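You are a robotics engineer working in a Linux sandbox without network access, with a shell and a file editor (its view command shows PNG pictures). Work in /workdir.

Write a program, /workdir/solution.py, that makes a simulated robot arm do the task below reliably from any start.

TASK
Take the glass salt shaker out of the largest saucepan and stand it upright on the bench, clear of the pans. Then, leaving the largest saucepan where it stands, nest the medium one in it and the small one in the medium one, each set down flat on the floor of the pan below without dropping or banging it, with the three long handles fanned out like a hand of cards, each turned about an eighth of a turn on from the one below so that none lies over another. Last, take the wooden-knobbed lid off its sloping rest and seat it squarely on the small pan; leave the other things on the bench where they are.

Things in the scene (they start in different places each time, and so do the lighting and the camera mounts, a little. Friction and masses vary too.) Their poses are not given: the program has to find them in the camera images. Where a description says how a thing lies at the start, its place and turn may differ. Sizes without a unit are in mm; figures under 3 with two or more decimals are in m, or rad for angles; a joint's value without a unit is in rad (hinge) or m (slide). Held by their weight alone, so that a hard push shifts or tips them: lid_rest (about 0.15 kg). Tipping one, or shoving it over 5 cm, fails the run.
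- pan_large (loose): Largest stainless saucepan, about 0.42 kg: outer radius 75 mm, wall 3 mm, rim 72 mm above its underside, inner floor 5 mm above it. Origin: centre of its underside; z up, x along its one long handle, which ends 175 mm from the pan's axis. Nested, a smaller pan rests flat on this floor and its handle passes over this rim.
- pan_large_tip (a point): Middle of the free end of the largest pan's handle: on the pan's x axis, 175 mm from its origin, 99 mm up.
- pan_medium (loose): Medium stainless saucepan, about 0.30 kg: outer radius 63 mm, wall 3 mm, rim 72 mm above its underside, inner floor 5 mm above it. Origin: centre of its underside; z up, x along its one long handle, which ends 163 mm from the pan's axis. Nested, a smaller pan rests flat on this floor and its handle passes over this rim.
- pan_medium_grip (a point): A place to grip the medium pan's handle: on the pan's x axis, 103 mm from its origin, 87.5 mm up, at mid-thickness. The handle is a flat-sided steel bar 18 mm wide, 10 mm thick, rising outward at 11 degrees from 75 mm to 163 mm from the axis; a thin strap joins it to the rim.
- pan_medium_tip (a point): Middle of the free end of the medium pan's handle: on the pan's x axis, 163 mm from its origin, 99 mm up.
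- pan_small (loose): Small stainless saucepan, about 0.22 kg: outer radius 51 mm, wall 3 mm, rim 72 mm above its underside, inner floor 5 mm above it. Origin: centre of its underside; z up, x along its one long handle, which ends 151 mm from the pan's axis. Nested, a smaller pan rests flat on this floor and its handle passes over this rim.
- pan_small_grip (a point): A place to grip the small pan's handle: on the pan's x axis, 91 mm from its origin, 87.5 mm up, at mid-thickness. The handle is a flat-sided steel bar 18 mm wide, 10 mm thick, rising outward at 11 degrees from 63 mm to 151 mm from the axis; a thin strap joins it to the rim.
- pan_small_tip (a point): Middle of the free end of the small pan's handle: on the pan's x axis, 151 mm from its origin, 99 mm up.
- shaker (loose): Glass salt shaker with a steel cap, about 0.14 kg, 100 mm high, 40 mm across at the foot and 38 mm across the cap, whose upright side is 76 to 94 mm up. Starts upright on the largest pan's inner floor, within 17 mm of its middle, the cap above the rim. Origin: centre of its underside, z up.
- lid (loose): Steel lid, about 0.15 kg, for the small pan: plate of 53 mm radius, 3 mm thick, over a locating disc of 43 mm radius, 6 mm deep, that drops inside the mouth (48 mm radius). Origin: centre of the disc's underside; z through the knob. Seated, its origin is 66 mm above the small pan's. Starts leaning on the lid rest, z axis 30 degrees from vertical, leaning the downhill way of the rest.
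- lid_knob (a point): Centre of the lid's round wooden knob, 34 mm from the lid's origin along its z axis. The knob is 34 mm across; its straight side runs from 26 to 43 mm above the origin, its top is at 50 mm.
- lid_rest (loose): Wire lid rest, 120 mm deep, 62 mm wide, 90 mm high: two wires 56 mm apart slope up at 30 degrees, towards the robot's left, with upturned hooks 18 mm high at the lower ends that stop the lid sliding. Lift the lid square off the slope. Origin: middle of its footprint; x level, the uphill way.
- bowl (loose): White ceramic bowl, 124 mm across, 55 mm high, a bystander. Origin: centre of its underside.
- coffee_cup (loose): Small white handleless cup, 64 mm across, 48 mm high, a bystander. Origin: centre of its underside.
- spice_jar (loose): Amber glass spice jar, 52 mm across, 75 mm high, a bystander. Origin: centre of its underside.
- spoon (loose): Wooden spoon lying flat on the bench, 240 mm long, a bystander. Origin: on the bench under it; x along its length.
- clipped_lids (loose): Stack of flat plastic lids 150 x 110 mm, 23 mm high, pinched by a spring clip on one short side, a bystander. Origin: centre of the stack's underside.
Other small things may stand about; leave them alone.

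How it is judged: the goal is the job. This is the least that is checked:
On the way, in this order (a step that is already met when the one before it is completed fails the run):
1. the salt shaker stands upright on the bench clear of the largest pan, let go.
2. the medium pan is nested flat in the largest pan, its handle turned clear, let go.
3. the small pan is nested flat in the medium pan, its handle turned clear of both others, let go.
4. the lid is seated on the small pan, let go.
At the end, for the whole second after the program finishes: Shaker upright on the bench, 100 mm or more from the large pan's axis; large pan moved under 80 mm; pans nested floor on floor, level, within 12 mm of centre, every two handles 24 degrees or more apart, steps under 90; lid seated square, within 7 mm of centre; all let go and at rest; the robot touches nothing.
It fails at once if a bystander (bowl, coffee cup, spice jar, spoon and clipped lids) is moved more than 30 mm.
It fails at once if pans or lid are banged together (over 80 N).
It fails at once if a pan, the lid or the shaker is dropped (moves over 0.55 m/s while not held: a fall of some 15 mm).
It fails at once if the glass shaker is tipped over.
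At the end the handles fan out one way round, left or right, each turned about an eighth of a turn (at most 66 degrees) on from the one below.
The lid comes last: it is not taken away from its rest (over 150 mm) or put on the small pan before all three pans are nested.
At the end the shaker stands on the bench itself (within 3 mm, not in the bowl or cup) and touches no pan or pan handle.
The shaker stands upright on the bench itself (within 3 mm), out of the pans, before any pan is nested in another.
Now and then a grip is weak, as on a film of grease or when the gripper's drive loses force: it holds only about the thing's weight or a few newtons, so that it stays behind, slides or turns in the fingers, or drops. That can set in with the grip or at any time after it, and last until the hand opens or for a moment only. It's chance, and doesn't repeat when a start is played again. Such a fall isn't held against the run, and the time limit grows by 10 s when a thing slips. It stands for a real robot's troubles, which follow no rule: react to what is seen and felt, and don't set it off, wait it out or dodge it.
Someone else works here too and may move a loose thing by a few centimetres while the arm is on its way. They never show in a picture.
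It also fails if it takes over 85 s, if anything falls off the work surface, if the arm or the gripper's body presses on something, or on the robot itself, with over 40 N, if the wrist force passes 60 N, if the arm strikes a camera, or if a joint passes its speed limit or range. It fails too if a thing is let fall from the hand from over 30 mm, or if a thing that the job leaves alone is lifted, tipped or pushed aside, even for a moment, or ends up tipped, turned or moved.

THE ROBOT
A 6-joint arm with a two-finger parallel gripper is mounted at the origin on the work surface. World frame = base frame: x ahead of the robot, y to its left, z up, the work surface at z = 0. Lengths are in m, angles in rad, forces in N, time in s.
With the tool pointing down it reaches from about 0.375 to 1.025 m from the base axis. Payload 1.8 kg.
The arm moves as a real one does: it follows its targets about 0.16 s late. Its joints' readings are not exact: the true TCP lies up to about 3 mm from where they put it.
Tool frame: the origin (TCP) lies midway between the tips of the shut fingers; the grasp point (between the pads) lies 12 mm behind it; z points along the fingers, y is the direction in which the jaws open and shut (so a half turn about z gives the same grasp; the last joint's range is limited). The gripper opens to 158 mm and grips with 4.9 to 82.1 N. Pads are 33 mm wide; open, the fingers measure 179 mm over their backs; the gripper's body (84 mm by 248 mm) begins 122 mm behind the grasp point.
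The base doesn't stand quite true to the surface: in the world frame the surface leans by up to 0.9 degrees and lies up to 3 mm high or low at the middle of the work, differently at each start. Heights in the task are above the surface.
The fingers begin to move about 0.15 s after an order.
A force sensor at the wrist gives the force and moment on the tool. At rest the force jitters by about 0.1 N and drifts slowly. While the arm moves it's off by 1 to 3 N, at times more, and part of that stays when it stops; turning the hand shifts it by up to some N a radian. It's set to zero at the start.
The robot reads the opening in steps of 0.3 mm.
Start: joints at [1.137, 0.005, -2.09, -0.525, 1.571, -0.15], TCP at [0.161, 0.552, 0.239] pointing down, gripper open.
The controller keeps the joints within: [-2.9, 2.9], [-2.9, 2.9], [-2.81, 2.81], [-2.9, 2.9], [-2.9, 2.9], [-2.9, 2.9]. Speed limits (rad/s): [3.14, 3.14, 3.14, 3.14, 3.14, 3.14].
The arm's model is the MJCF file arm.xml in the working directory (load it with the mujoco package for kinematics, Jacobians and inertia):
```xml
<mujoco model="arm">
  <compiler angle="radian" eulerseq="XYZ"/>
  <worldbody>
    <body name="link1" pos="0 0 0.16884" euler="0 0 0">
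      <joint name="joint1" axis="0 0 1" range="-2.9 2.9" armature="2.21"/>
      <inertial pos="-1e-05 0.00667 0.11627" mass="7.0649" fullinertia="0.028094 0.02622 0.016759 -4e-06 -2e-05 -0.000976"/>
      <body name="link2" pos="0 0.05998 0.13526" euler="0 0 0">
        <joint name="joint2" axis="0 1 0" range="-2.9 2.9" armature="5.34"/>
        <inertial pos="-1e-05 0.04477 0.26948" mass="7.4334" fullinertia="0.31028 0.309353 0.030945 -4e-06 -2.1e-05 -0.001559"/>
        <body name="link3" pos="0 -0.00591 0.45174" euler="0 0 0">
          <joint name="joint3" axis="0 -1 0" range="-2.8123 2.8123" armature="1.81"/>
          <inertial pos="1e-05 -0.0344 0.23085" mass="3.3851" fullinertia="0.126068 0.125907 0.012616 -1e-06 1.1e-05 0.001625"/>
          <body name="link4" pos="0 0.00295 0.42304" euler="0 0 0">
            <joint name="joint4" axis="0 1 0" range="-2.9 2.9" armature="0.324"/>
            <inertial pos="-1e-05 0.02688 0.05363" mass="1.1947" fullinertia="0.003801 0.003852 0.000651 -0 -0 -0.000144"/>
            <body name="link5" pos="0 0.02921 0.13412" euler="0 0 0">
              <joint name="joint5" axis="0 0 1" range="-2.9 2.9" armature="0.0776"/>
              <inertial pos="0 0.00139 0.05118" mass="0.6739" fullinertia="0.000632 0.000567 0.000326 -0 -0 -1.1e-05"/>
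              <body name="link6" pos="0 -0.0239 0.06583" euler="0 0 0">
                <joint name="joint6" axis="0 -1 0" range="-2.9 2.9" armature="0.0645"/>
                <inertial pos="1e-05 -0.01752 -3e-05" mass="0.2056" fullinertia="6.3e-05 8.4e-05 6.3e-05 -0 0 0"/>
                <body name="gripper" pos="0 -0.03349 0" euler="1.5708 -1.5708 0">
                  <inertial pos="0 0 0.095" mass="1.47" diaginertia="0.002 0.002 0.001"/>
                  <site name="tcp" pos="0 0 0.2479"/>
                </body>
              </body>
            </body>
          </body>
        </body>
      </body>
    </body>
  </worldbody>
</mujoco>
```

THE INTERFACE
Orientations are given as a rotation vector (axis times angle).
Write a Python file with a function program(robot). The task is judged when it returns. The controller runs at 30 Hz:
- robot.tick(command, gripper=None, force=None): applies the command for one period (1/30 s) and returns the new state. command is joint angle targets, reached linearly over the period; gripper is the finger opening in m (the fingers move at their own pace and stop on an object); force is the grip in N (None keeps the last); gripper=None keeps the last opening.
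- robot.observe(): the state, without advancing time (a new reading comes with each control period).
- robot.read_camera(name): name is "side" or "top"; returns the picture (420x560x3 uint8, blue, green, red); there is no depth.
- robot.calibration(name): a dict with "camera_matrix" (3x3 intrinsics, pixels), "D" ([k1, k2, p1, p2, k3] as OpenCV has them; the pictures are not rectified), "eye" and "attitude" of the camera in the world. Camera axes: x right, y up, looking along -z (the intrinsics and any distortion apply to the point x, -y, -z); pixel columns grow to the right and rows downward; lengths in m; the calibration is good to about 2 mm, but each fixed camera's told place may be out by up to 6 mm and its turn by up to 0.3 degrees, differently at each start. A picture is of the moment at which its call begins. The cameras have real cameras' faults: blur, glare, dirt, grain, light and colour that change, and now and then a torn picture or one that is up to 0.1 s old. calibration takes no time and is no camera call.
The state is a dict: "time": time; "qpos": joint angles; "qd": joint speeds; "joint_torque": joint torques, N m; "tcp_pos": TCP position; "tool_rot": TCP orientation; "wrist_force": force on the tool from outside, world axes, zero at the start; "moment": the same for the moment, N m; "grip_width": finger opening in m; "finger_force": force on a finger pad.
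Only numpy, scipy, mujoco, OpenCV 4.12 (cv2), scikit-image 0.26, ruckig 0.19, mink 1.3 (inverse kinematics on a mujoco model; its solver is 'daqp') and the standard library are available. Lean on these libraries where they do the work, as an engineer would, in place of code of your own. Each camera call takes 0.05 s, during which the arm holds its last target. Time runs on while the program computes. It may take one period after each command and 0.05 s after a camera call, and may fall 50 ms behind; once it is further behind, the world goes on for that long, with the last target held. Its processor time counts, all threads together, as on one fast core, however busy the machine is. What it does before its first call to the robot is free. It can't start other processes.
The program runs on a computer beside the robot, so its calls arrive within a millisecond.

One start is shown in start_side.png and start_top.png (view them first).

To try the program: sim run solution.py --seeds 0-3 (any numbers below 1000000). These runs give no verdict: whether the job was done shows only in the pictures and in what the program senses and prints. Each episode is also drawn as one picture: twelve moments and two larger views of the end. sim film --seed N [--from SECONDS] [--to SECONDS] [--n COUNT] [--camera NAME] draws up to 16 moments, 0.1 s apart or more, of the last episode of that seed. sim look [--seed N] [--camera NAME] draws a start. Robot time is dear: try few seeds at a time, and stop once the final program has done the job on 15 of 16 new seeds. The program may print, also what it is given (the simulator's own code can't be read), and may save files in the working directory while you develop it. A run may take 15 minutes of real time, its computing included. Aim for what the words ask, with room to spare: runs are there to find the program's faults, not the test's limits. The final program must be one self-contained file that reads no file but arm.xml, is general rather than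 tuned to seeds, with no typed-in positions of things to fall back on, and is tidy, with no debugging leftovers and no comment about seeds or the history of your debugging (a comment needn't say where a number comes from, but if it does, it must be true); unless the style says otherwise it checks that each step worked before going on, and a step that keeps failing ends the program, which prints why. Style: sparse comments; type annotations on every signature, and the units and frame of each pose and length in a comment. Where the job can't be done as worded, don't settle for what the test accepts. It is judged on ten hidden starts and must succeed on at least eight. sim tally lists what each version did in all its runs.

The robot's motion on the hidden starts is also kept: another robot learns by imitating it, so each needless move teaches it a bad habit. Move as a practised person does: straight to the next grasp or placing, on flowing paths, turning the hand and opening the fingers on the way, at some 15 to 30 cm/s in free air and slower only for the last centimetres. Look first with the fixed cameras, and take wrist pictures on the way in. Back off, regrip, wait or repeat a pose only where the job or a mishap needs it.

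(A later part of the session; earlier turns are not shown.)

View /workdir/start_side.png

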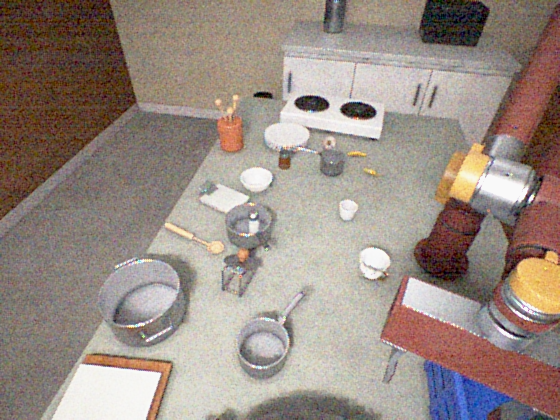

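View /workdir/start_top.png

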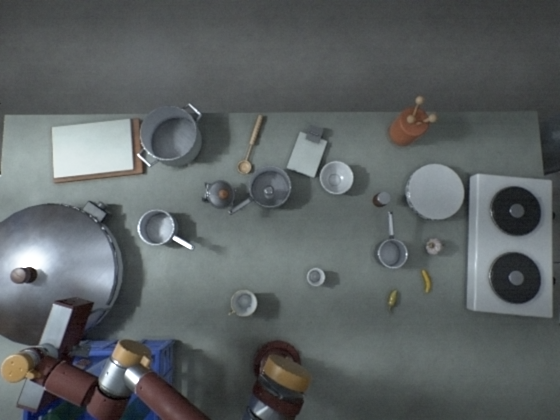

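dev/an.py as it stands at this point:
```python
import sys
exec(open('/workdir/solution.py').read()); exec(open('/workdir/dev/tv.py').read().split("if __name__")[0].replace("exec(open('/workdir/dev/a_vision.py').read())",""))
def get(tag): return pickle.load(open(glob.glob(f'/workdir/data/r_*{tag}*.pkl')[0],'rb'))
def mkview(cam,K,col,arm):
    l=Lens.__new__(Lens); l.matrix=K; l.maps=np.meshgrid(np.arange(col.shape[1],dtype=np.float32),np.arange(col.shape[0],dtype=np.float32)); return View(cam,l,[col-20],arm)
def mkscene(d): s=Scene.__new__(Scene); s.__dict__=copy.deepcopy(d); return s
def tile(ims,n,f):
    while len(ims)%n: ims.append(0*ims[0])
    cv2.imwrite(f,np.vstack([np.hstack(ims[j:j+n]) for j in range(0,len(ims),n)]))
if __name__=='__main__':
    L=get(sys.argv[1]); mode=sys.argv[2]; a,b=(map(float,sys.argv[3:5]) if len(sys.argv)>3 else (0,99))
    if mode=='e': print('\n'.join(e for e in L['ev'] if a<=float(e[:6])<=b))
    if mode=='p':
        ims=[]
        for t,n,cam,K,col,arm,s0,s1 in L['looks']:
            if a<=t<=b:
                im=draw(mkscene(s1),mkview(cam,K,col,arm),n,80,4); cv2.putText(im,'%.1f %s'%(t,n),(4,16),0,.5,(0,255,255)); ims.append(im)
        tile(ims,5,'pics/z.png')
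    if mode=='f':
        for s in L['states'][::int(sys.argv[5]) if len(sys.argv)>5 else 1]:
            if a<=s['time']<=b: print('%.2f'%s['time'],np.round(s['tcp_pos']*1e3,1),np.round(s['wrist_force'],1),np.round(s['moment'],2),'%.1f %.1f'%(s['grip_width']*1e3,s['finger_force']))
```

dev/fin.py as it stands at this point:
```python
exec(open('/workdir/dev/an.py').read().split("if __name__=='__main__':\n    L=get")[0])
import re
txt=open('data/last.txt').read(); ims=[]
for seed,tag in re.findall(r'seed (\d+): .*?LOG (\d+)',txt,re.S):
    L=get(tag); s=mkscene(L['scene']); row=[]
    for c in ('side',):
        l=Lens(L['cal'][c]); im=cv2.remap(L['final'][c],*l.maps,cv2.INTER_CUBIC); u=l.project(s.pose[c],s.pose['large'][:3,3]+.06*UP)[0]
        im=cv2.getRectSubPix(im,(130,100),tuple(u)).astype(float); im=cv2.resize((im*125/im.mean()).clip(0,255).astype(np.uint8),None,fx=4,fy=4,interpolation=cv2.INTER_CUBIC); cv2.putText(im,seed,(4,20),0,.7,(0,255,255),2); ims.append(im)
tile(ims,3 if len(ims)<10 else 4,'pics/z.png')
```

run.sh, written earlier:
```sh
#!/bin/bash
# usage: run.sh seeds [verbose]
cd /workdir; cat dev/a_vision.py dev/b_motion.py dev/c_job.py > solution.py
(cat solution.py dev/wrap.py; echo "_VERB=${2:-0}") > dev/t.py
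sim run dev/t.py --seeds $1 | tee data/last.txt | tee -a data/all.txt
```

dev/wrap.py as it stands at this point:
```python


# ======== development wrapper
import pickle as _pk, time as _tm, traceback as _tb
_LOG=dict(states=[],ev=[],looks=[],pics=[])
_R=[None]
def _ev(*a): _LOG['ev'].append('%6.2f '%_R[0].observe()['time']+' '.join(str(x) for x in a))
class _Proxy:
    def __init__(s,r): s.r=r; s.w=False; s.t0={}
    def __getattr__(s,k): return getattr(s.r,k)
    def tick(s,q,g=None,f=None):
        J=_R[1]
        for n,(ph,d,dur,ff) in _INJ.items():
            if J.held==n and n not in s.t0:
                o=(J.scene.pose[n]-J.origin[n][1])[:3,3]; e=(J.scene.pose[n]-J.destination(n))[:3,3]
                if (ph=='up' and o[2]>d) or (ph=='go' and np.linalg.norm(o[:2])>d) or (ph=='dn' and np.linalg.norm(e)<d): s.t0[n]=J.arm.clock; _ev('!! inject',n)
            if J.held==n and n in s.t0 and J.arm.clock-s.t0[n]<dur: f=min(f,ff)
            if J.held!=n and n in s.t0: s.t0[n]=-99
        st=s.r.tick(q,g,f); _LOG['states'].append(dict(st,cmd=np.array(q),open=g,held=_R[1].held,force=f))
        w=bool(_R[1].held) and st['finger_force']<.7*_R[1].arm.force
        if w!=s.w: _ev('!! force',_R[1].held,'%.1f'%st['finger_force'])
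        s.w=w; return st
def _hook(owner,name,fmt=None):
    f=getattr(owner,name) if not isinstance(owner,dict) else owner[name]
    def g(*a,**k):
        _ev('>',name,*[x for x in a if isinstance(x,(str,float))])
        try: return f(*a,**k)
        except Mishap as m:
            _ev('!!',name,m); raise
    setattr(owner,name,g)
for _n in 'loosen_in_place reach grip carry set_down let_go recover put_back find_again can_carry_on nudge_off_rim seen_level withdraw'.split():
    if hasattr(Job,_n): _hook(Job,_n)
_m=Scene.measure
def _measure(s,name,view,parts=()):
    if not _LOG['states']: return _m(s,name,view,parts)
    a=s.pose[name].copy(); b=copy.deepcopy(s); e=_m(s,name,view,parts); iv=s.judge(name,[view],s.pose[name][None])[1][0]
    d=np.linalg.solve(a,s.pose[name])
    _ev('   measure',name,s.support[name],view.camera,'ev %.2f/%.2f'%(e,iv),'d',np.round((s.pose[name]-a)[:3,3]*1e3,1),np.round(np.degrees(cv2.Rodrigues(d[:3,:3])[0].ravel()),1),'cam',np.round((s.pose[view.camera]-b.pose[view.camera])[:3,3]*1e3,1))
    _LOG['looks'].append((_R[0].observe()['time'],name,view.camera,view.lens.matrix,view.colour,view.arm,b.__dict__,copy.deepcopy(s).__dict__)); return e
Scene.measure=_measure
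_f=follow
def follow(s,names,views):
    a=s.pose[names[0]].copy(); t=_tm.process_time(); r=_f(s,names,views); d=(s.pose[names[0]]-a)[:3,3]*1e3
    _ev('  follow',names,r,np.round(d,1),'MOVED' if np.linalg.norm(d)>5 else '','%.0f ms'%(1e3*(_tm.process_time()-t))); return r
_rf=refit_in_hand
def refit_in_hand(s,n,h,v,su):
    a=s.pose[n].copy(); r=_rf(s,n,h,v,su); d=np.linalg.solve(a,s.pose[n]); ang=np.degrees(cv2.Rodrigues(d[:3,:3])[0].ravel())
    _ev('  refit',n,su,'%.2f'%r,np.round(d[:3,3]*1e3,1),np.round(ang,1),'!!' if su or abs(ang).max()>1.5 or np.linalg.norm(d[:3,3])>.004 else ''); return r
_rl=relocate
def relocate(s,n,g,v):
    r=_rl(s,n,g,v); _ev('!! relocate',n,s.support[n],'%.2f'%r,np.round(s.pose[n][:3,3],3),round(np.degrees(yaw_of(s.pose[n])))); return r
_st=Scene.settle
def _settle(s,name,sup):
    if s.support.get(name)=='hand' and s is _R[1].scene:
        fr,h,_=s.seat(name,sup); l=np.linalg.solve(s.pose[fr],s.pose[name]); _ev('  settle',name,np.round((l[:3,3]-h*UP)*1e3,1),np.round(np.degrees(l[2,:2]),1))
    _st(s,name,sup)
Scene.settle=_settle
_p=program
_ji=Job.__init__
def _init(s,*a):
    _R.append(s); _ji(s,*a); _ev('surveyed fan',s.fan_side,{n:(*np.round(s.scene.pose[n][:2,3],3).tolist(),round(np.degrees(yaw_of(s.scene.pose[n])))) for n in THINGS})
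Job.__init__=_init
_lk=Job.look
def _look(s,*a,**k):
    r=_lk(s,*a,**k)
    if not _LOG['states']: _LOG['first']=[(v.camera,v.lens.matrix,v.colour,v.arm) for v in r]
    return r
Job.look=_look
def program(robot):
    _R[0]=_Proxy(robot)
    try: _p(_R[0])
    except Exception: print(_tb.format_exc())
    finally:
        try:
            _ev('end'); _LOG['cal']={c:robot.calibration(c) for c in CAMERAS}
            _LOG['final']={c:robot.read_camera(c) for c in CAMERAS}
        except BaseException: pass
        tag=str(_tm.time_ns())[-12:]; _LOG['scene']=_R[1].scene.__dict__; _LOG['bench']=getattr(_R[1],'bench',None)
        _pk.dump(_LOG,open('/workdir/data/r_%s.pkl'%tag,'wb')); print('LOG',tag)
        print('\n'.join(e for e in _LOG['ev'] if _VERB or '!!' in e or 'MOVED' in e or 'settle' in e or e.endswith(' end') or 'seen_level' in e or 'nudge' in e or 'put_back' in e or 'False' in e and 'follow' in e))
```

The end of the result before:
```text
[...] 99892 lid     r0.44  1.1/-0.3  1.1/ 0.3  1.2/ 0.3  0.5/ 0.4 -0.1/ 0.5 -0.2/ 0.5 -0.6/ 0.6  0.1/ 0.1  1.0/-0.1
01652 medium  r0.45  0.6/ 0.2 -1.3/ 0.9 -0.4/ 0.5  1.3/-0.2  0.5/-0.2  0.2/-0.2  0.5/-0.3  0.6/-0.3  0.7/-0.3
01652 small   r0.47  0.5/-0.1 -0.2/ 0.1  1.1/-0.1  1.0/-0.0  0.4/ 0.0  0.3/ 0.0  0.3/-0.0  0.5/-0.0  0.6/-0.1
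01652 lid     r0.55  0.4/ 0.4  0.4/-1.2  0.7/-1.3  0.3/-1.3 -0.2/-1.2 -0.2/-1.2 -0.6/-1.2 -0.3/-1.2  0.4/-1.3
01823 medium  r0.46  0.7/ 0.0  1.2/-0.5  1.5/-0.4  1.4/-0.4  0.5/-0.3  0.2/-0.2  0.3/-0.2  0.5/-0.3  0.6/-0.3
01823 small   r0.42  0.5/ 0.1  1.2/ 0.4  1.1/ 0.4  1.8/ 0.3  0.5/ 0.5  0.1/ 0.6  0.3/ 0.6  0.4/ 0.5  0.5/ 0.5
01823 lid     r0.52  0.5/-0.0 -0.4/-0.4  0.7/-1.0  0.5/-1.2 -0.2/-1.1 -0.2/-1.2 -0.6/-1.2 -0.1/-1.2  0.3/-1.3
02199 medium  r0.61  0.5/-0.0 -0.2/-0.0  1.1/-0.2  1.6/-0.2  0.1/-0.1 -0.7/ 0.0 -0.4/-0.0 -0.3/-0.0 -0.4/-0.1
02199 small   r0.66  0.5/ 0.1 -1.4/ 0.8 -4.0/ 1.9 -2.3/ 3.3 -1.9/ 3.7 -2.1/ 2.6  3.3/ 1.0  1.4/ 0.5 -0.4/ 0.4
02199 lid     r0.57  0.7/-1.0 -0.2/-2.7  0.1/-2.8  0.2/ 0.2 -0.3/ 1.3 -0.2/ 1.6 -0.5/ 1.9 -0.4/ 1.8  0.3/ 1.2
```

```bash
cd /workdir && python dev/an.py 021992571718 e 15 33.5; python dev/fin.py; cp pics/z.png pics/z2.png; python dev/an.py 021992571718 p 18 33.5
```

View /workdir/pics/z.png

View /workdir/pics/z2.png

```text
 15.09   settle medium [ 0.1  0.7 -1.7] [0. 0.]
 15.09 > let_go
 15.29 > reach small
 17.23    measure medium large top ev 1.91/3.00 d [-0.5 -0.5 -0.1] [-0.  -0.   0.5] cam [-0.4 -0.6  0.3]
 17.23    measure medium large side ev 1.74/3.00 d [-0.2  0.5 -0.2] [-0.  -0.  -0.1] cam [-0.2  0.2  0.2]
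 17.23   follow ['large', 'medium'] True [-0.3 -0.7 -0.3]  176 ms
 17.26    measure small bench top ev 1.51/2.55 d [-0.  -0.1 -0.1] [-0.  -0.   0.1] cam [0.  0.  0.1]
 17.26    measure small bench side ev 0.66/2.66 d [-0.1  0.2  0. ] [-0. -0. -0.] cam [ 0. -0. -0.]
 17.26   follow ['small'] True [-0.1  0.1 -0. ]  101 ms
 17.64    measure small bench side ev 0.68/3.28 d [-0.1  0.   0.1] [-0.   0.  -0.2] cam [-0.1 -0.1 -0.1]
 17.64   follow ['small'] True [-0.1  0.   0.1]  59 ms
 18.18 > grip small
 18.79    measure small hand side ev 0.63/2.08 d [-0.3 -0.  -0.1] [ 0.  -0.  -0.1] cam [-0.2 -0.1 -0.1]
 18.79 > carry small
 21.52    measure medium large top ev 0.74/1.15 d [ 0.  -0.2 -0. ] [-0. -0.  0.] cam [-0.   0.1  0. ]
 21.52    measure medium large side ev 1.65/3.00 d [-0.1  0.3 -0.1] [-0.  0. -0.] cam [-0.1  0.1  0.1]
 21.52   follow ['large', 'medium'] True [-0.  -0.1 -0.1]  165 ms
 22.76    measure small hand side ev 0.29/3.30 d [-5.1  1.  -3.1] [-0.  -0.5 -0. ] cam [ 1.  -1.6  0.5]
 22.76    measure small hand side ev 0.51/3.33 d [-1.7  0.2  1.2] [-0.   0.8  0.1] cam [-0.  -0.1  0. ]
 22.76   refit small False 0.51 [-5.8 -0.1 -5.6] [-0.  -2.2  0. ] !!
 22.76    measure medium large side ev 0.81/1.33 d [-0.   0.1 -0.1] [-0. -0.  0.] cam [-0.   0.   0.1]
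 22.76   follow ['large', 'medium'] True [-0.  -0.1 -0. ]  88 ms
 22.76 > set_down small
 24.19   settle small [ 0.7  0.8 -0.7] [0.1 0. ]
 24.19 > let_go
 24.39 > reach lid
 26.19    measure small medium top ev 2.09/3.00 d [-0.1  0.1 -0.1] [-0.  -0.   0.1] cam [-0.  -0.4  0.3]
 26.19    measure small medium side ev 1.71/3.00 d [ 0.2  0.5 -0. ] [-0.  -0.1 -0.2] cam [ 0.1 -0.3 -0. ]
 26.19   follow ['large', 'medium', 'small'] True [ 0.  -0.5 -0.1]  245 ms
 26.23    measure lid rest top ev 0.00/0.00 d [0. 0. 0.] [0. 0. 0.] cam [0. 0. 0.]
 26.23    measure lid rest side ev 1.34/2.97 d [ 0.   0.2 -0.3] [ 0.1  0.  -0.3] cam [-0.1  0.2  0.1]
 26.23   follow ['lid'] True [ 0.   0.2 -0.3]  107 ms
 26.61    measure lid rest side ev 1.63/3.50 d [ 0.2  0.  -0.2] [ 0.2 -0.   0. ] cam [-0.1  0.2  0.1]
 26.61   follow ['lid'] True [ 0.2  0.  -0.2]  70 ms
 27.24 > grip lid
 28.14 > carry lid
 29.94    measure small medium top ev 1.99/3.00 d [ 0.  -0.2 -0.1] [-0.  -0.   0.1] cam [-0.1 -0.2  0.4]
 29.94    measure small medium side ev 1.70/3.00 d [ 0.1  0.2 -0. ] [-0.  -0.1 -0.1] cam [ 0.1 -0.2  0. ]
 29.94   follow ['large', 'medium', 'small'] True [ 0.  -0.2 -0.1]  231 ms
 30.94    measure lid hand side ev 0.64/1.93 d [ 0.3 -3.9  0.2] [0.1 1.1 0.4] cam [ 0.2  0.7 -0.9]
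 30.94    measure lid hand side ev 0.63/1.95 d [-0.8  1.1 -0.7] [ 0.  -1.4 -0.1] cam [0.2 0.1 0.5]
 30.94   refit lid False 0.64 [-3.9  0.6  0.2] [0.1 1.1 0.4] 
 30.94    measure small medium side ev 1.11/1.91 d [ 0.1  0.1 -0. ] [-0.  -0.  -0.1] cam [ 0.  -0.1  0. ]
 30.94   follow ['large', 'medium', 'small'] True [ 0.  -0.1 -0. ]  112 ms
 30.94 > set_down lid
 32.11   settle lid [ 1.5 -0.  -2.1] [0.2 0. ]
 32.11 > let_go
 32.31 > withdraw
 33.41    measure lid small side ev 1.69/3.00 d [ 0.3 -0.8 -0.2] [-0.  0. -0.] cam [0.  0.1 0.1]
 33.41   follow ['lid'] True [ 0.3 -0.8 -0.2]  45 ms
 33.41 end
```

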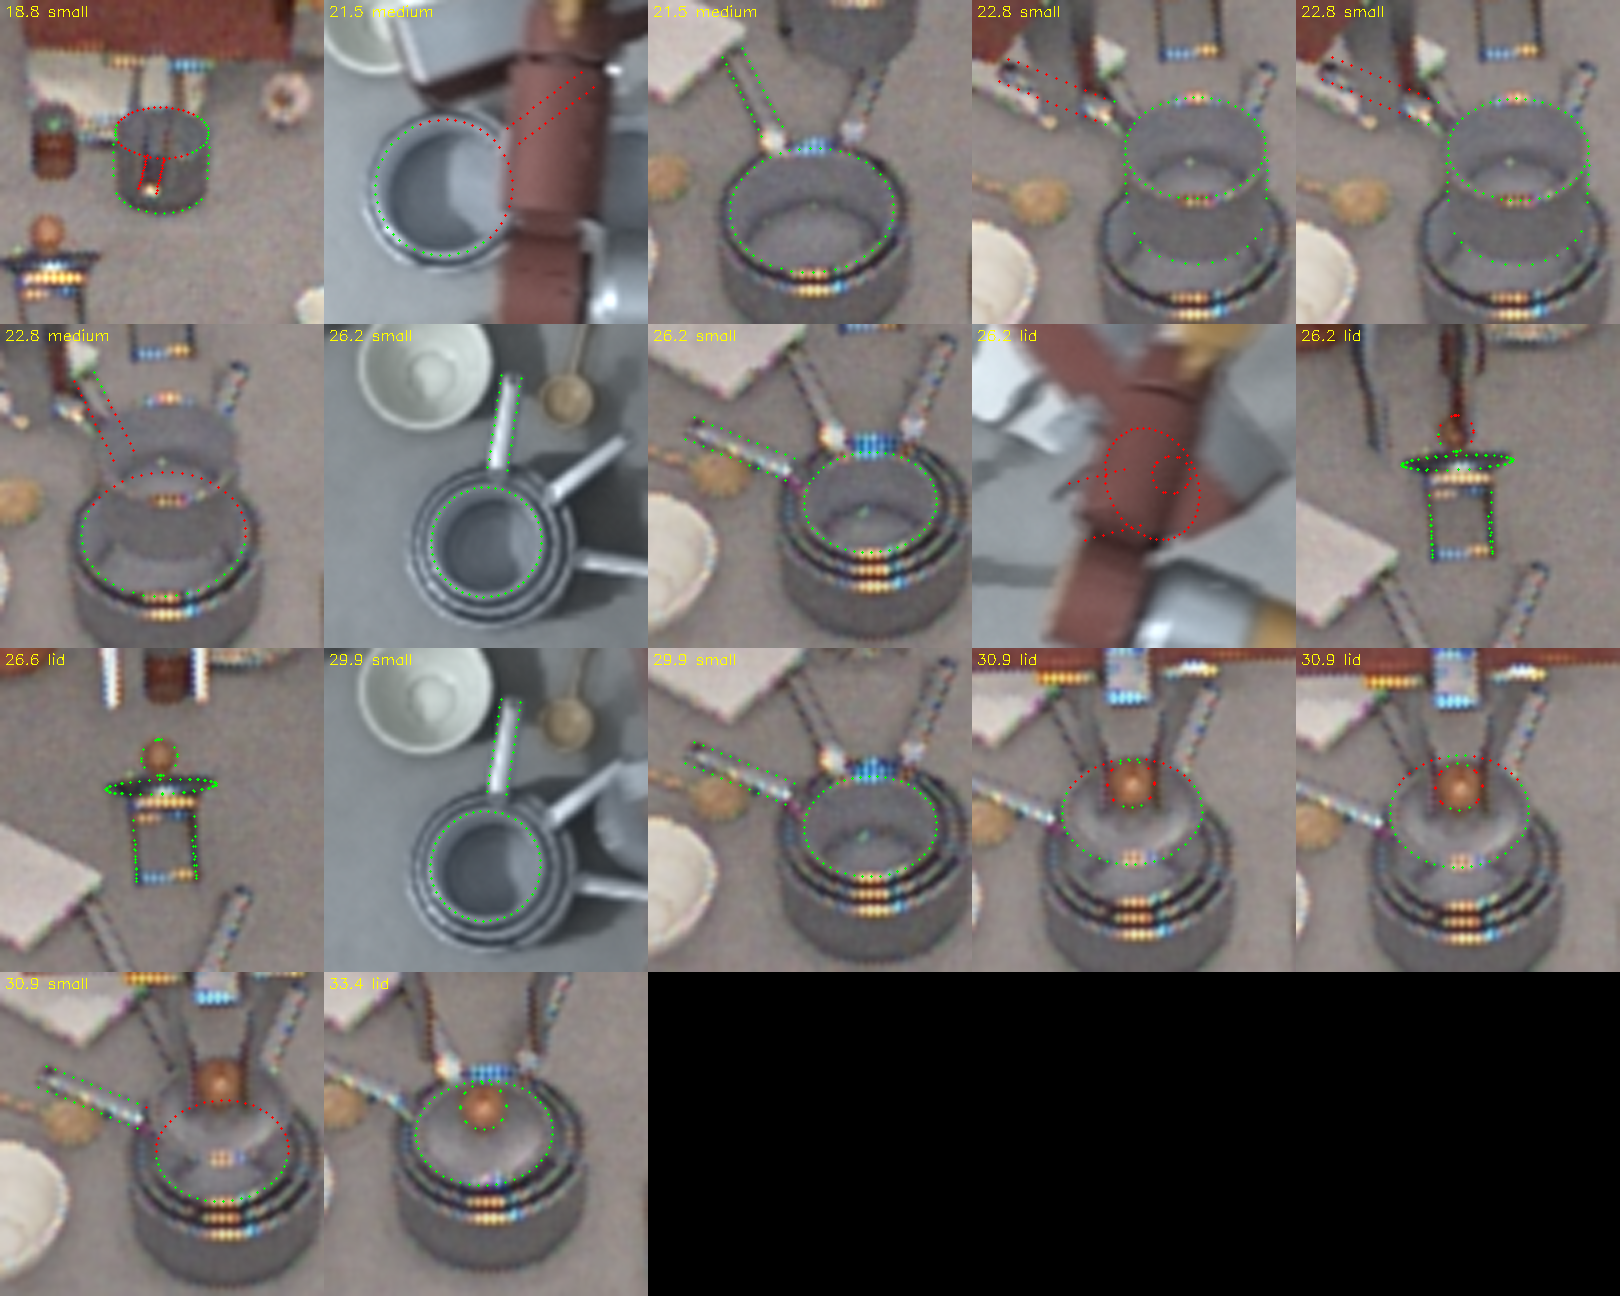

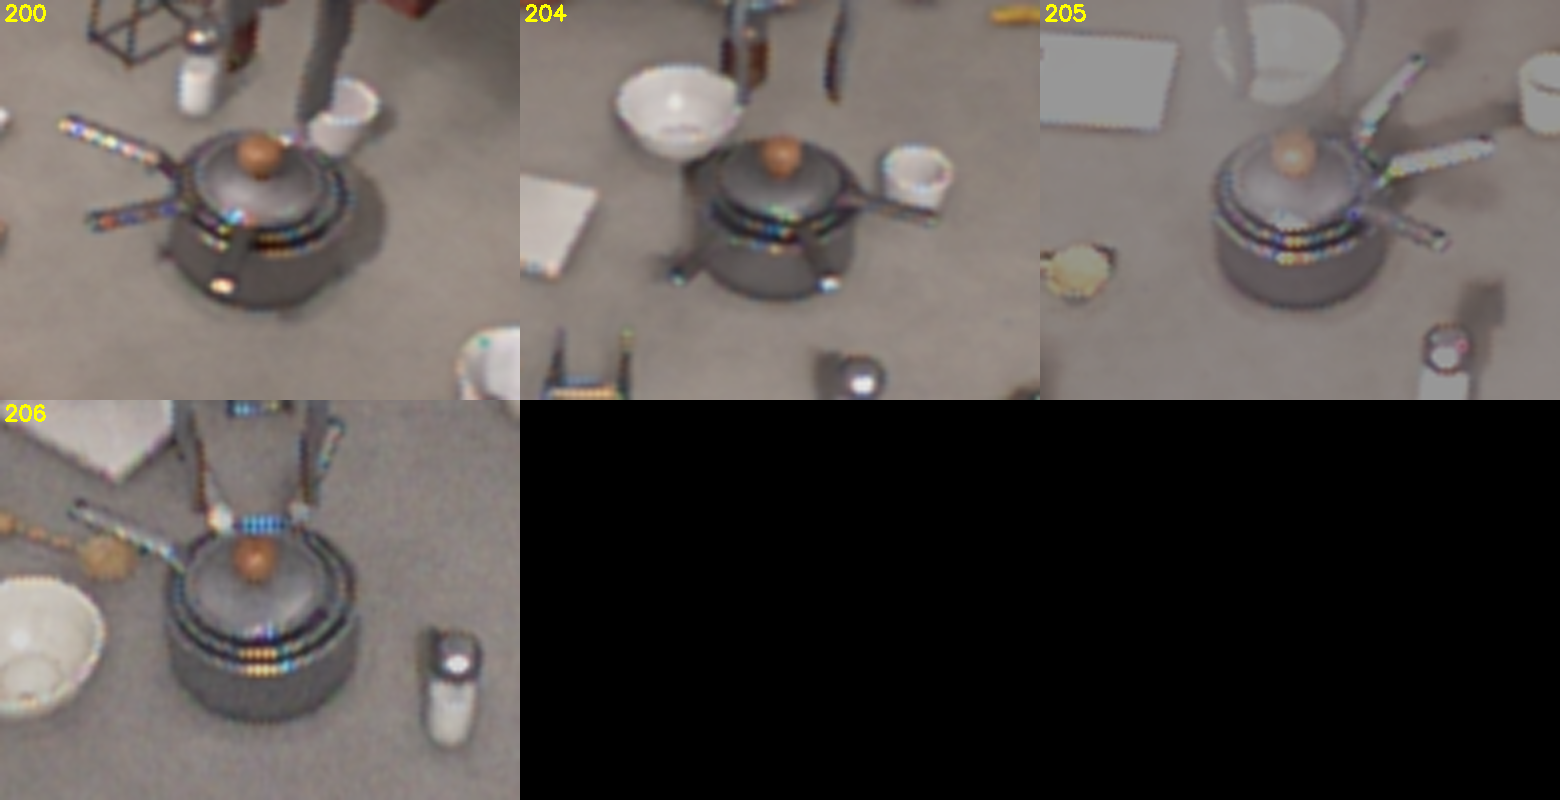

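```bash
cd /workdir && python - <<'E'
p='dev/wrap.py'; s=open(p).read()
s=s.replace("""        st=s.r.tick(q,g,f); _LOG""","""        st=s.r.tick(q,g,f)
        if J.held in _GREASE: st=dict(st,finger_force=J.arm.force*min(1,st['finger_force']/3))
        _LOG""").replace("_R=[None]\n","_R=[None]; _GREASE=()\n")
open(p,'w').write(s)
E
dev/run.sh 12-13 0 "shaker=('up',-1,50,5.),medium=('up',-1,50,6.),small=('up',-1,50,6.),lid=('up',-1,50,5.)" "_GREASE=('small','lid')"; python dev/fin.py
```

```text
seed 12: ran (43.71 s, 0.72 s of it while the program computed)
  peaks (forces smoothed over 0.04 s; joint_speed as a share of its limit): {'wrist_N': 12.11, 'joint_speed': 0.37}
  printed:
    shaker: the grip went weak
    shaker: the grip went weak
    medium: the grip went weak
    small: it turned in the fingers
    LOG 269434235548
      4.40 !! inject shaker
      4.43 !! force shaker 5.0
      4.43 !! carry the grip went weak
      4.47 !! force None 20.0
      4.63   settle shaker [3.9 9.  0.1] [-0.  0.]
      5.43 !! force shaker 9.1
      5.43 !! carry the grip went weak
      5.47 !! force None 6.4
      5.63   settle shaker [3.5 7.2 0.1] [-0.1  0. ]
      9.10   settle shaker [-133.9  190.3    0.8] [0.1 0.1]
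     11.87 !! inject medium
     11.90 !! force medium 6.0
     11.90 !! carry the grip went weak
     11.93 !! force None 75.0
     12.10   settle medium [-1.131e+02  4.318e+02  1.000e-01] [-0.   0.1]
     15.03 > seen_level medium
     17.63   settle medium [ 1.3 -0.2 -1.4] [-0.1  0.2]
     21.80 !! inject small
     22.30 > seen_level small
     22.47 !! seen_level it turned in the fingers
     22.47 !! carry it turned in the fingers
     23.07   refit small True 0.87 [105.5  -0.  -29.9] [ -0.  -49.4   0. ] !!
     23.07 > put_back small
     27.21 !! relocate small bench 2.80 [ 0.472 -0.434  0.003] -153
     34.12   settle small [ 0.6  0.6 -0.9] [-0.   0.1]
     37.48 !! inject lid
     41.01   settle lid [ 0.6  1.7 -1.2] [ 0.  -0.2]
     42.31 end
seed 13: ran (44.06 s, 0.64 s of it while the program computed)
  peaks (forces smoothed over 0.04 s; joint_speed as a share of its limit): {'wrist_N': 12.6, 'joint_speed': 0.57}; upsets: ['pan_medium was moved 32 mm at 1.7 s']
  printed:
    shaker: the grip went weak
    medium: the grip went weak
    small: it turned in the fingers
    LOG 278888761542
      4.34 !! inject shaker
      4.38 !! force shaker 5.0
      4.38 !! carry the grip went weak
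      4.41 !! force None 20.0
      4.58   settle shaker [-8.3  4.1  0.1] [ 0.2 -0.1]
      8.64   settle shaker [  6.2 235.8   0.3] [0.1 0.1]
     11.24   follow ['medium'] True [-18.1 -26.9   0.2] MOVED 155 ms
     12.91 !! inject medium
     12.94 !! force medium 6.0
     12.94 !! carry the grip went weak
     12.97 !! force None 75.0
     13.14   settle medium [-173.1  310.8    0. ] [-0.   0.1]
     18.77   settle medium [-0.7 -0.5 -1.2] [ 0.1 -0. ]
     22.71 !! inject small
     23.21 > seen_level small
     23.38 !! seen_level it turned in the fingers
     23.38 !! carry it turned in the fingers
     23.98   refit small True -0.79 [-0. -0.  0.] [0. 0. 0.] !!
     23.98 > put_back small
     28.27 !! relocate small bench 1.72 [ 0.456 -0.363  0.001] 36
     34.51   settle small [ 0.8 -0.7 -0.8] [0. 0.]
     37.66 !! inject lid
     41.39   settle lid [ 0.3 -0.3  0.5] [ 0.  -0.1]
     42.66 end
seed 12 drawn, picture: /workdir/pics/film_83_12.png
seed 13 drawn, picture: /workdir/pics/film_83_13.png
2 run
```

```bash
cd /workdir && grep -o "upsets.*" data/all.txt; python dev/an.py 269434235548 f 3.9 6.8; grep -n "force" data/all.txt | grep '!!' | head -30
```

View /workdir/pics/z.png

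```text
upsets: ['pan_medium was moved 25 mm at 6.1 s']
upsets: ['pan_medium was moved 16 mm at 6.6 s']
upsets: ['pan_medium was moved 22 mm at 10.1 s']
upsets: ['pan_medium was moved 19 mm at 9.3 s']
upsets: ['pan_medium was moved 29 mm at 6.0 s']
upsets: ['pan_medium was moved 23 mm at 14.2 s']
upsets: ['pan_medium was moved 21 mm at 9.0 s']
upsets: ['pan_medium was moved 22 mm at 8.6 s']
upsets: ['pan_medium was moved 32 mm at 1.7 s']
3.92 [538.8 100.6  80.2] [-0.2  0.7 -1. ] [0.01 0.03 0.  ] 72.0 0.0
3.95 [538.7 100.6  79.6] [-0.4  0.4 -0.4] [0.01 0.03 0.01] 70.9 0.0
3.98 [538.8 100.5  79.3] [-0.2  0.3 -0.1] [0.   0.04 0.01] 67.9 0.0
4.02 [538.9 100.5  79.2] [-0.2  0.3  0.1] [0.01 0.01 0.01] 64.3 0.0
4.05 [539.  100.5  79.2] [-0.5  0.4  0.2] [ 0.01  0.01 -0.01] 59.9 0.0
4.08 [539.  100.5  79.2] [-0.4  0.4  0. ] [0.01 0.02 0.01] 55.5 0.0
4.12 [538.9 100.5  79.1] [-0.3  0.1  0.1] [0.01 0.01 0.01] 51.1 0.0
4.15 [538.7 100.4  79. ] [-0.5  0.2 -0.2] [ 0.    0.02 -0.  ] 46.4 0.0
4.18 [538.5 100.5  78.9] [-0.9  0.5  0.1] [0.07 0.09 0.  ] 41.7 0.1
4.22 [538.4 100.4  78.7] [ 0.9  1.  -2.5] [-0.01 -0.57  0.01] 37.3 12.4
4.25 [538.4 100.3  78.7] [0.  0.6 0. ] [ 0.04 -0.07  0.01] 37.0 20.0
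4.28 [538.4 100.3  78.7] [-0.5  0.2  0.9] [0.03 0.03 0.  ] 37.0 20.0
4.32 [538.4 100.3  78.7] [-0.2  0.5  0.7] [ 0.04 -0.02  0.  ] 37.0 20.0
4.35 [538.4 100.3  78.7] [-0.3  0.5  1.2] [0.05 0.02 0.  ] 37.0 20.0
4.43 [538.4 100.3  78.7] [-0.6  0.3  2.3] [ 0.05  0.07 -0.  ] 37.5 5.0
4.47 [538.4 100.3  78.7] [-0.5  0.3  2. ] [0.05 0.1  0.  ] 37.0 20.0
4.50 [538.4 100.3  78.7] [-0.7  0.5  2.3] [ 0.05  0.1  -0.  ] 37.0 20.0
4.53 [538.4 100.3  78.7] [-0.7  0.4  1.9] [ 0.04  0.09 -0.  ] 37.0 20.0
4.57 [538.4 100.3  78.7] [-0.7  0.4  2.1] [0.04 0.1  0.  ] 37.0 20.0
4.60 [538.4 100.3  78.7] [0.1 0.4 0.7] [ 0.03 -0.04  0.  ] 38.1 0.0
4.63 [538.2 100.2  78.4] [-0.2  0.1 -0.1] [ 0.01 -0.03  0.02] 43.6 0.0
4.67 [537.9 100.1  78.1] [-0.4  0.  -0.8] [-0.02  0.03  0.  ] 51.3 0.0
4.70 [537.8 100.2  78.2] [-0.3  0.1 -0.5] [ 0.01  0.03 -0.  ] 60.2 0.0
4.73 [538.1 100.3  78.4] [-0.2  0.4 -0.3] [0.02 0.01 0.  ] 66.2 0.0
4.82 [538.2 100.1  78.4] [-0.  0. -0.] [-0.01 -0.    0.  ] 70.9 0.0
4.85 [537.9 100.2  78.2] [-0.4 -0.  -0.3] [0.01 0.04 0.  ] 71.5 0.0
4.88 [537.9 100.3  78.2] [-0.5  0.4 -0.3] [ 0.03  0.05 -0.  ] 71.8 0.0
4.92 [538.1 100.2  78.4] [-0.1  0.2 -0. ] [0.02 0.02 0.  ] 71.8 0.0
4.95 [538.3 100.2  78.5] [-0.   0.2  0.4] [ 0.   -0.01  0.  ] 70.9 0.0
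4.98 [538.2 100.2  78.5] [-0.  -0.   0.2] [-0.    0.    0.01] 67.9 0.0
5.02 [538.  100.2  78.3] [-0.2  0.2 -0. ] [0.02 0.03 0.01] 64.3 0.0
5.05 [537.9 100.3  78.2] [-0.5  0.2 -0.1] [0.03 0.04 0.01] 59.9 0.0
5.08 [538.  100.2  78.3] [-0.5 -0.1 -0.2] [0.02 0.03 0.  ] 55.5 0.0
5.12 [538.2 100.2  78.5] [-0.3 -0.2  0.3] [0.   0.01 0.01] 51.1 0.0
5.15 [538.2 100.2  78.5] [-0.2  0.1  0.3] [ 0.02  0.01 -0.  ] 46.4 0.0
5.18 [538.1 100.2  78.4] [-0.6  0.3 -0. ] [0.02 0.02 0.01] 41.7 0.0
5.22 [538.  100.2  78.3] [-0.4  0.1  0.1] [0.02 0.01 0.02] 37.3 12.1
5.25 [538.  100.2  78.3] [-0.1  0.1 -0.8] [0.03 0.02 0.01] 37.0 20.0
5.28 [538.  100.2  78.3] [-0.2  0.1 -0. ] [0.03 0.02 0.01] 37.0 20.0
5.32 [538.  100.2  78.3] [-0.2  0.2 -0.6] [ 0.02 -0.    0.  ] 37.0 20.0
5.35 [538.  100.2  78.3] [-0.2  0.1 -0.3] [ 0.01  0.   -0.  ] 37.0 20.0
5.43 [538.  100.2  78.3] [-0.4  0.  -0.1] [0.01 0.03 0.01] 37.3 9.1
5.47 [538.1 100.2  78.4] [-0.3  0.2 -0.2] [0.02 0.02 0.01] 37.3 6.4
5.50 [538.1 100.2  78.3] [-0.3  0.1  0.2] [ 0.03  0.05 -0.  ] 37.3 5.9
5.53 [538.1 100.2  78.3] [-0.2  0.1 -0.2] [ 0.02  0.03 -0.  ] 37.3 5.8
5.57 [538.1 100.2  78.3] [-0.3  0.2  0.1] [0.02 0.04 0.01] 37.3 5.7
5.60 [538.1 100.2  78.4] [-0.2  0.  -0.2] [ 0.02  0.01 -0.01] 38.4 0.0
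5.63 [538.1 100.2  78.4] [-0.1  0.2 -0.2] [ 0.02  0.01 -0.01] 43.9 0.0
5.67 [538.1 100.2  78.4] [-0.1  0.1 -0.1] [ 0.02 -0.02  0.01] 51.6 0.0
5.70 [538.1 100.2  78.4] [-0.   0.1 -0.1] [0.01 0.   0.  ] 60.4 0.0
5.73 [538.1 100.2  78.4] [-0.2  0.1 -0.1] [0.01 0.02 0.  ] 66.2 0.0
5.82 [538.1 100.2  78.4] [-0.2  0.1  0. ] [0.02 0.01 0.  ] 70.9 0.0
5.85 [538.1 100.2  78.4] [-0.2 -0.   0.1] [0.02 0.02 0.01] 71.5 0.0
5.88 [538.1 100.2  78.4] [ 0.  -0.   0.1] [0.02 0.   0.01] 71.8 0.0
5.92 [538.1 100.2  78.4] [-0.1  0.   0.1] [0.01 0.01 0.  ] 71.8 0.0
5.95 [538.1 100.2  78.4] [-0.2  0.1 -0. ] [ 0.01  0.03 -0.01] 70.9 0.0
5.98 [538.1 100.2  78.4] [-0.3  0.1  0. ] [0.01 0.02 0.  ] 67.9 0.0
6.02 [538.1 100.2  78.4] [-0.2  0.1  0.2] [0.01 0.03 0.  ] 64.3 0.0
6.05 [538.1 100.2  78.4] [-0.2  0.1  0.2] [0.01 0.02 0.  ] 59.9 0.0
6.08 [538.1 100.2  78.4] [-0.3  0.1  0. ] [ 0.01  0.04 -0.  ] 55.5 0.0
6.12 [538.1 100.2  78.4] [-0.2  0.   0.1] [0.01 0.03 0.  ] 51.1 0.0
6.15 [538.1 100.2  78.4] [-0.2 -0.1  0.1] [0.02 0.03 0.  ] 46.4 0.0
6.18 [538.1 100.2  78.4] [-0.2  0.1  0.1] [0.02 0.02 0.  ] 41.7 0.0
6.22 [538.1 100.2  78.4] [ 0.1  0.1 -0. ] [ 0.02 -0.03  0.01] 37.3 9.2
6.25 [538.1 100.2  78.4] [-0.1  0.1 -0. ] [ 0.01 -0.    0.01] 37.0 20.0
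6.28 [538.1 100.2  78.4] [-0.1  0.2 -0. ] [ 0.01 -0.01  0.  ] 37.0 20.0
6.32 [538.1 100.2  78.4] [-0.   0.1 -0. ] [ 0.01 -0.01 -0.01] 37.0 20.0
6.35 [538.1 100.2  78.4] [-0.  0. -0.] [ 0.01 -0.01  0.  ] 37.0 20.0
6.43 [538.1 100.2  78.4] [ 0.   0.1 -0.1] [ 0.02 -0.01  0.  ] 37.0 20.0
6.47 [538.1 100.2  78.4] [-0.   0.2  0. ] [ 0.01 -0.    0.  ] 37.0 20.0
6.50 [538.1 100.2  78.4] [-0.2  0.1 -0. ] [ 0.02 -0.    0.01] 37.0 20.0
6.53 [538.1 100.2  78.4] [-0.   0.2 -0. ] [-0.    0.   -0.01] 37.0 20.0
6.57 [538.1 100.2  78.4] [-0.   0.1  0. ] [ 0.01 -0.01 -0.  ] 37.0 20.0
6.60 [538.1 100.2  78.4] [ 0.4  0.3 -1.1] [ 0.03 -0.08  0.01] 37.0 20.0
6.63 [537.5 100.1  78.5] [ 0.9  0.1 -1.6] [ 0.06 -0.12 -0.  ] 37.0 20.0
6.67 [536.2  99.9  79.1] [ 0.1 -0.8 -2.2] [-0.02 -0.02  0.01] 37.0 20.0
6.70 [534.7  99.9  80.4] [-0.7 -0.1 -2.1] [-0.    0.03  0.  ] 37.0 20.0
6.73 [533.4 100.1  82.8] [-0.6  0.2 -2.3] [ 0.06  0.12 -0.  ] 37.0 20.0
6.77 [532.9 100.2  86.4] [-0.6  0.5 -2.2] [0.06 0.12 0.01] 37.0 20.0
6.80 [533.2 100.   91.2] [-0.6  1.3 -2. ] [ 0.02  0.05 -0.01] 37.0 20.0
94:     26.77 !! force lid 16.7
95:     27.13 !! force lid 35.0
146:     20.44 !! force small 22.2
148:     20.91 !! force None 0.0
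159:      4.52 !! force shaker 11.2
161:      5.02 !! force None 0.0
164:     15.13 !! force medium 31.6
166:     15.63 !! force None 0.0
186:     12.30 !! force medium 5.9
196:     25.70 !! force None 10.0
201:     38.67 !! force small 6.0
202:     38.91 !! force small 70.0
228:     11.73 !! force medium 6.0
234:     20.33 !! force None 10.0
239:     32.35 !! force small 6.0
241:     32.57 !! force small 70.0
246:     35.55 !! force small 29.2
247:     35.62 !! force small 70.0
384:      4.43 !! force shaker 5.0
386:      4.47 !! force None 20.0
388:      5.43 !! force shaker 9.1
390:      5.47 !! force None 6.4
394:     11.90 !! force medium 6.0
396:     11.93 !! force None 75.0
419:      4.38 !! force shaker 5.0
421:      4.41 !! force None 20.0
426:     12.94 !! force medium 6.0
428:     12.97 !! force None 75.0
```

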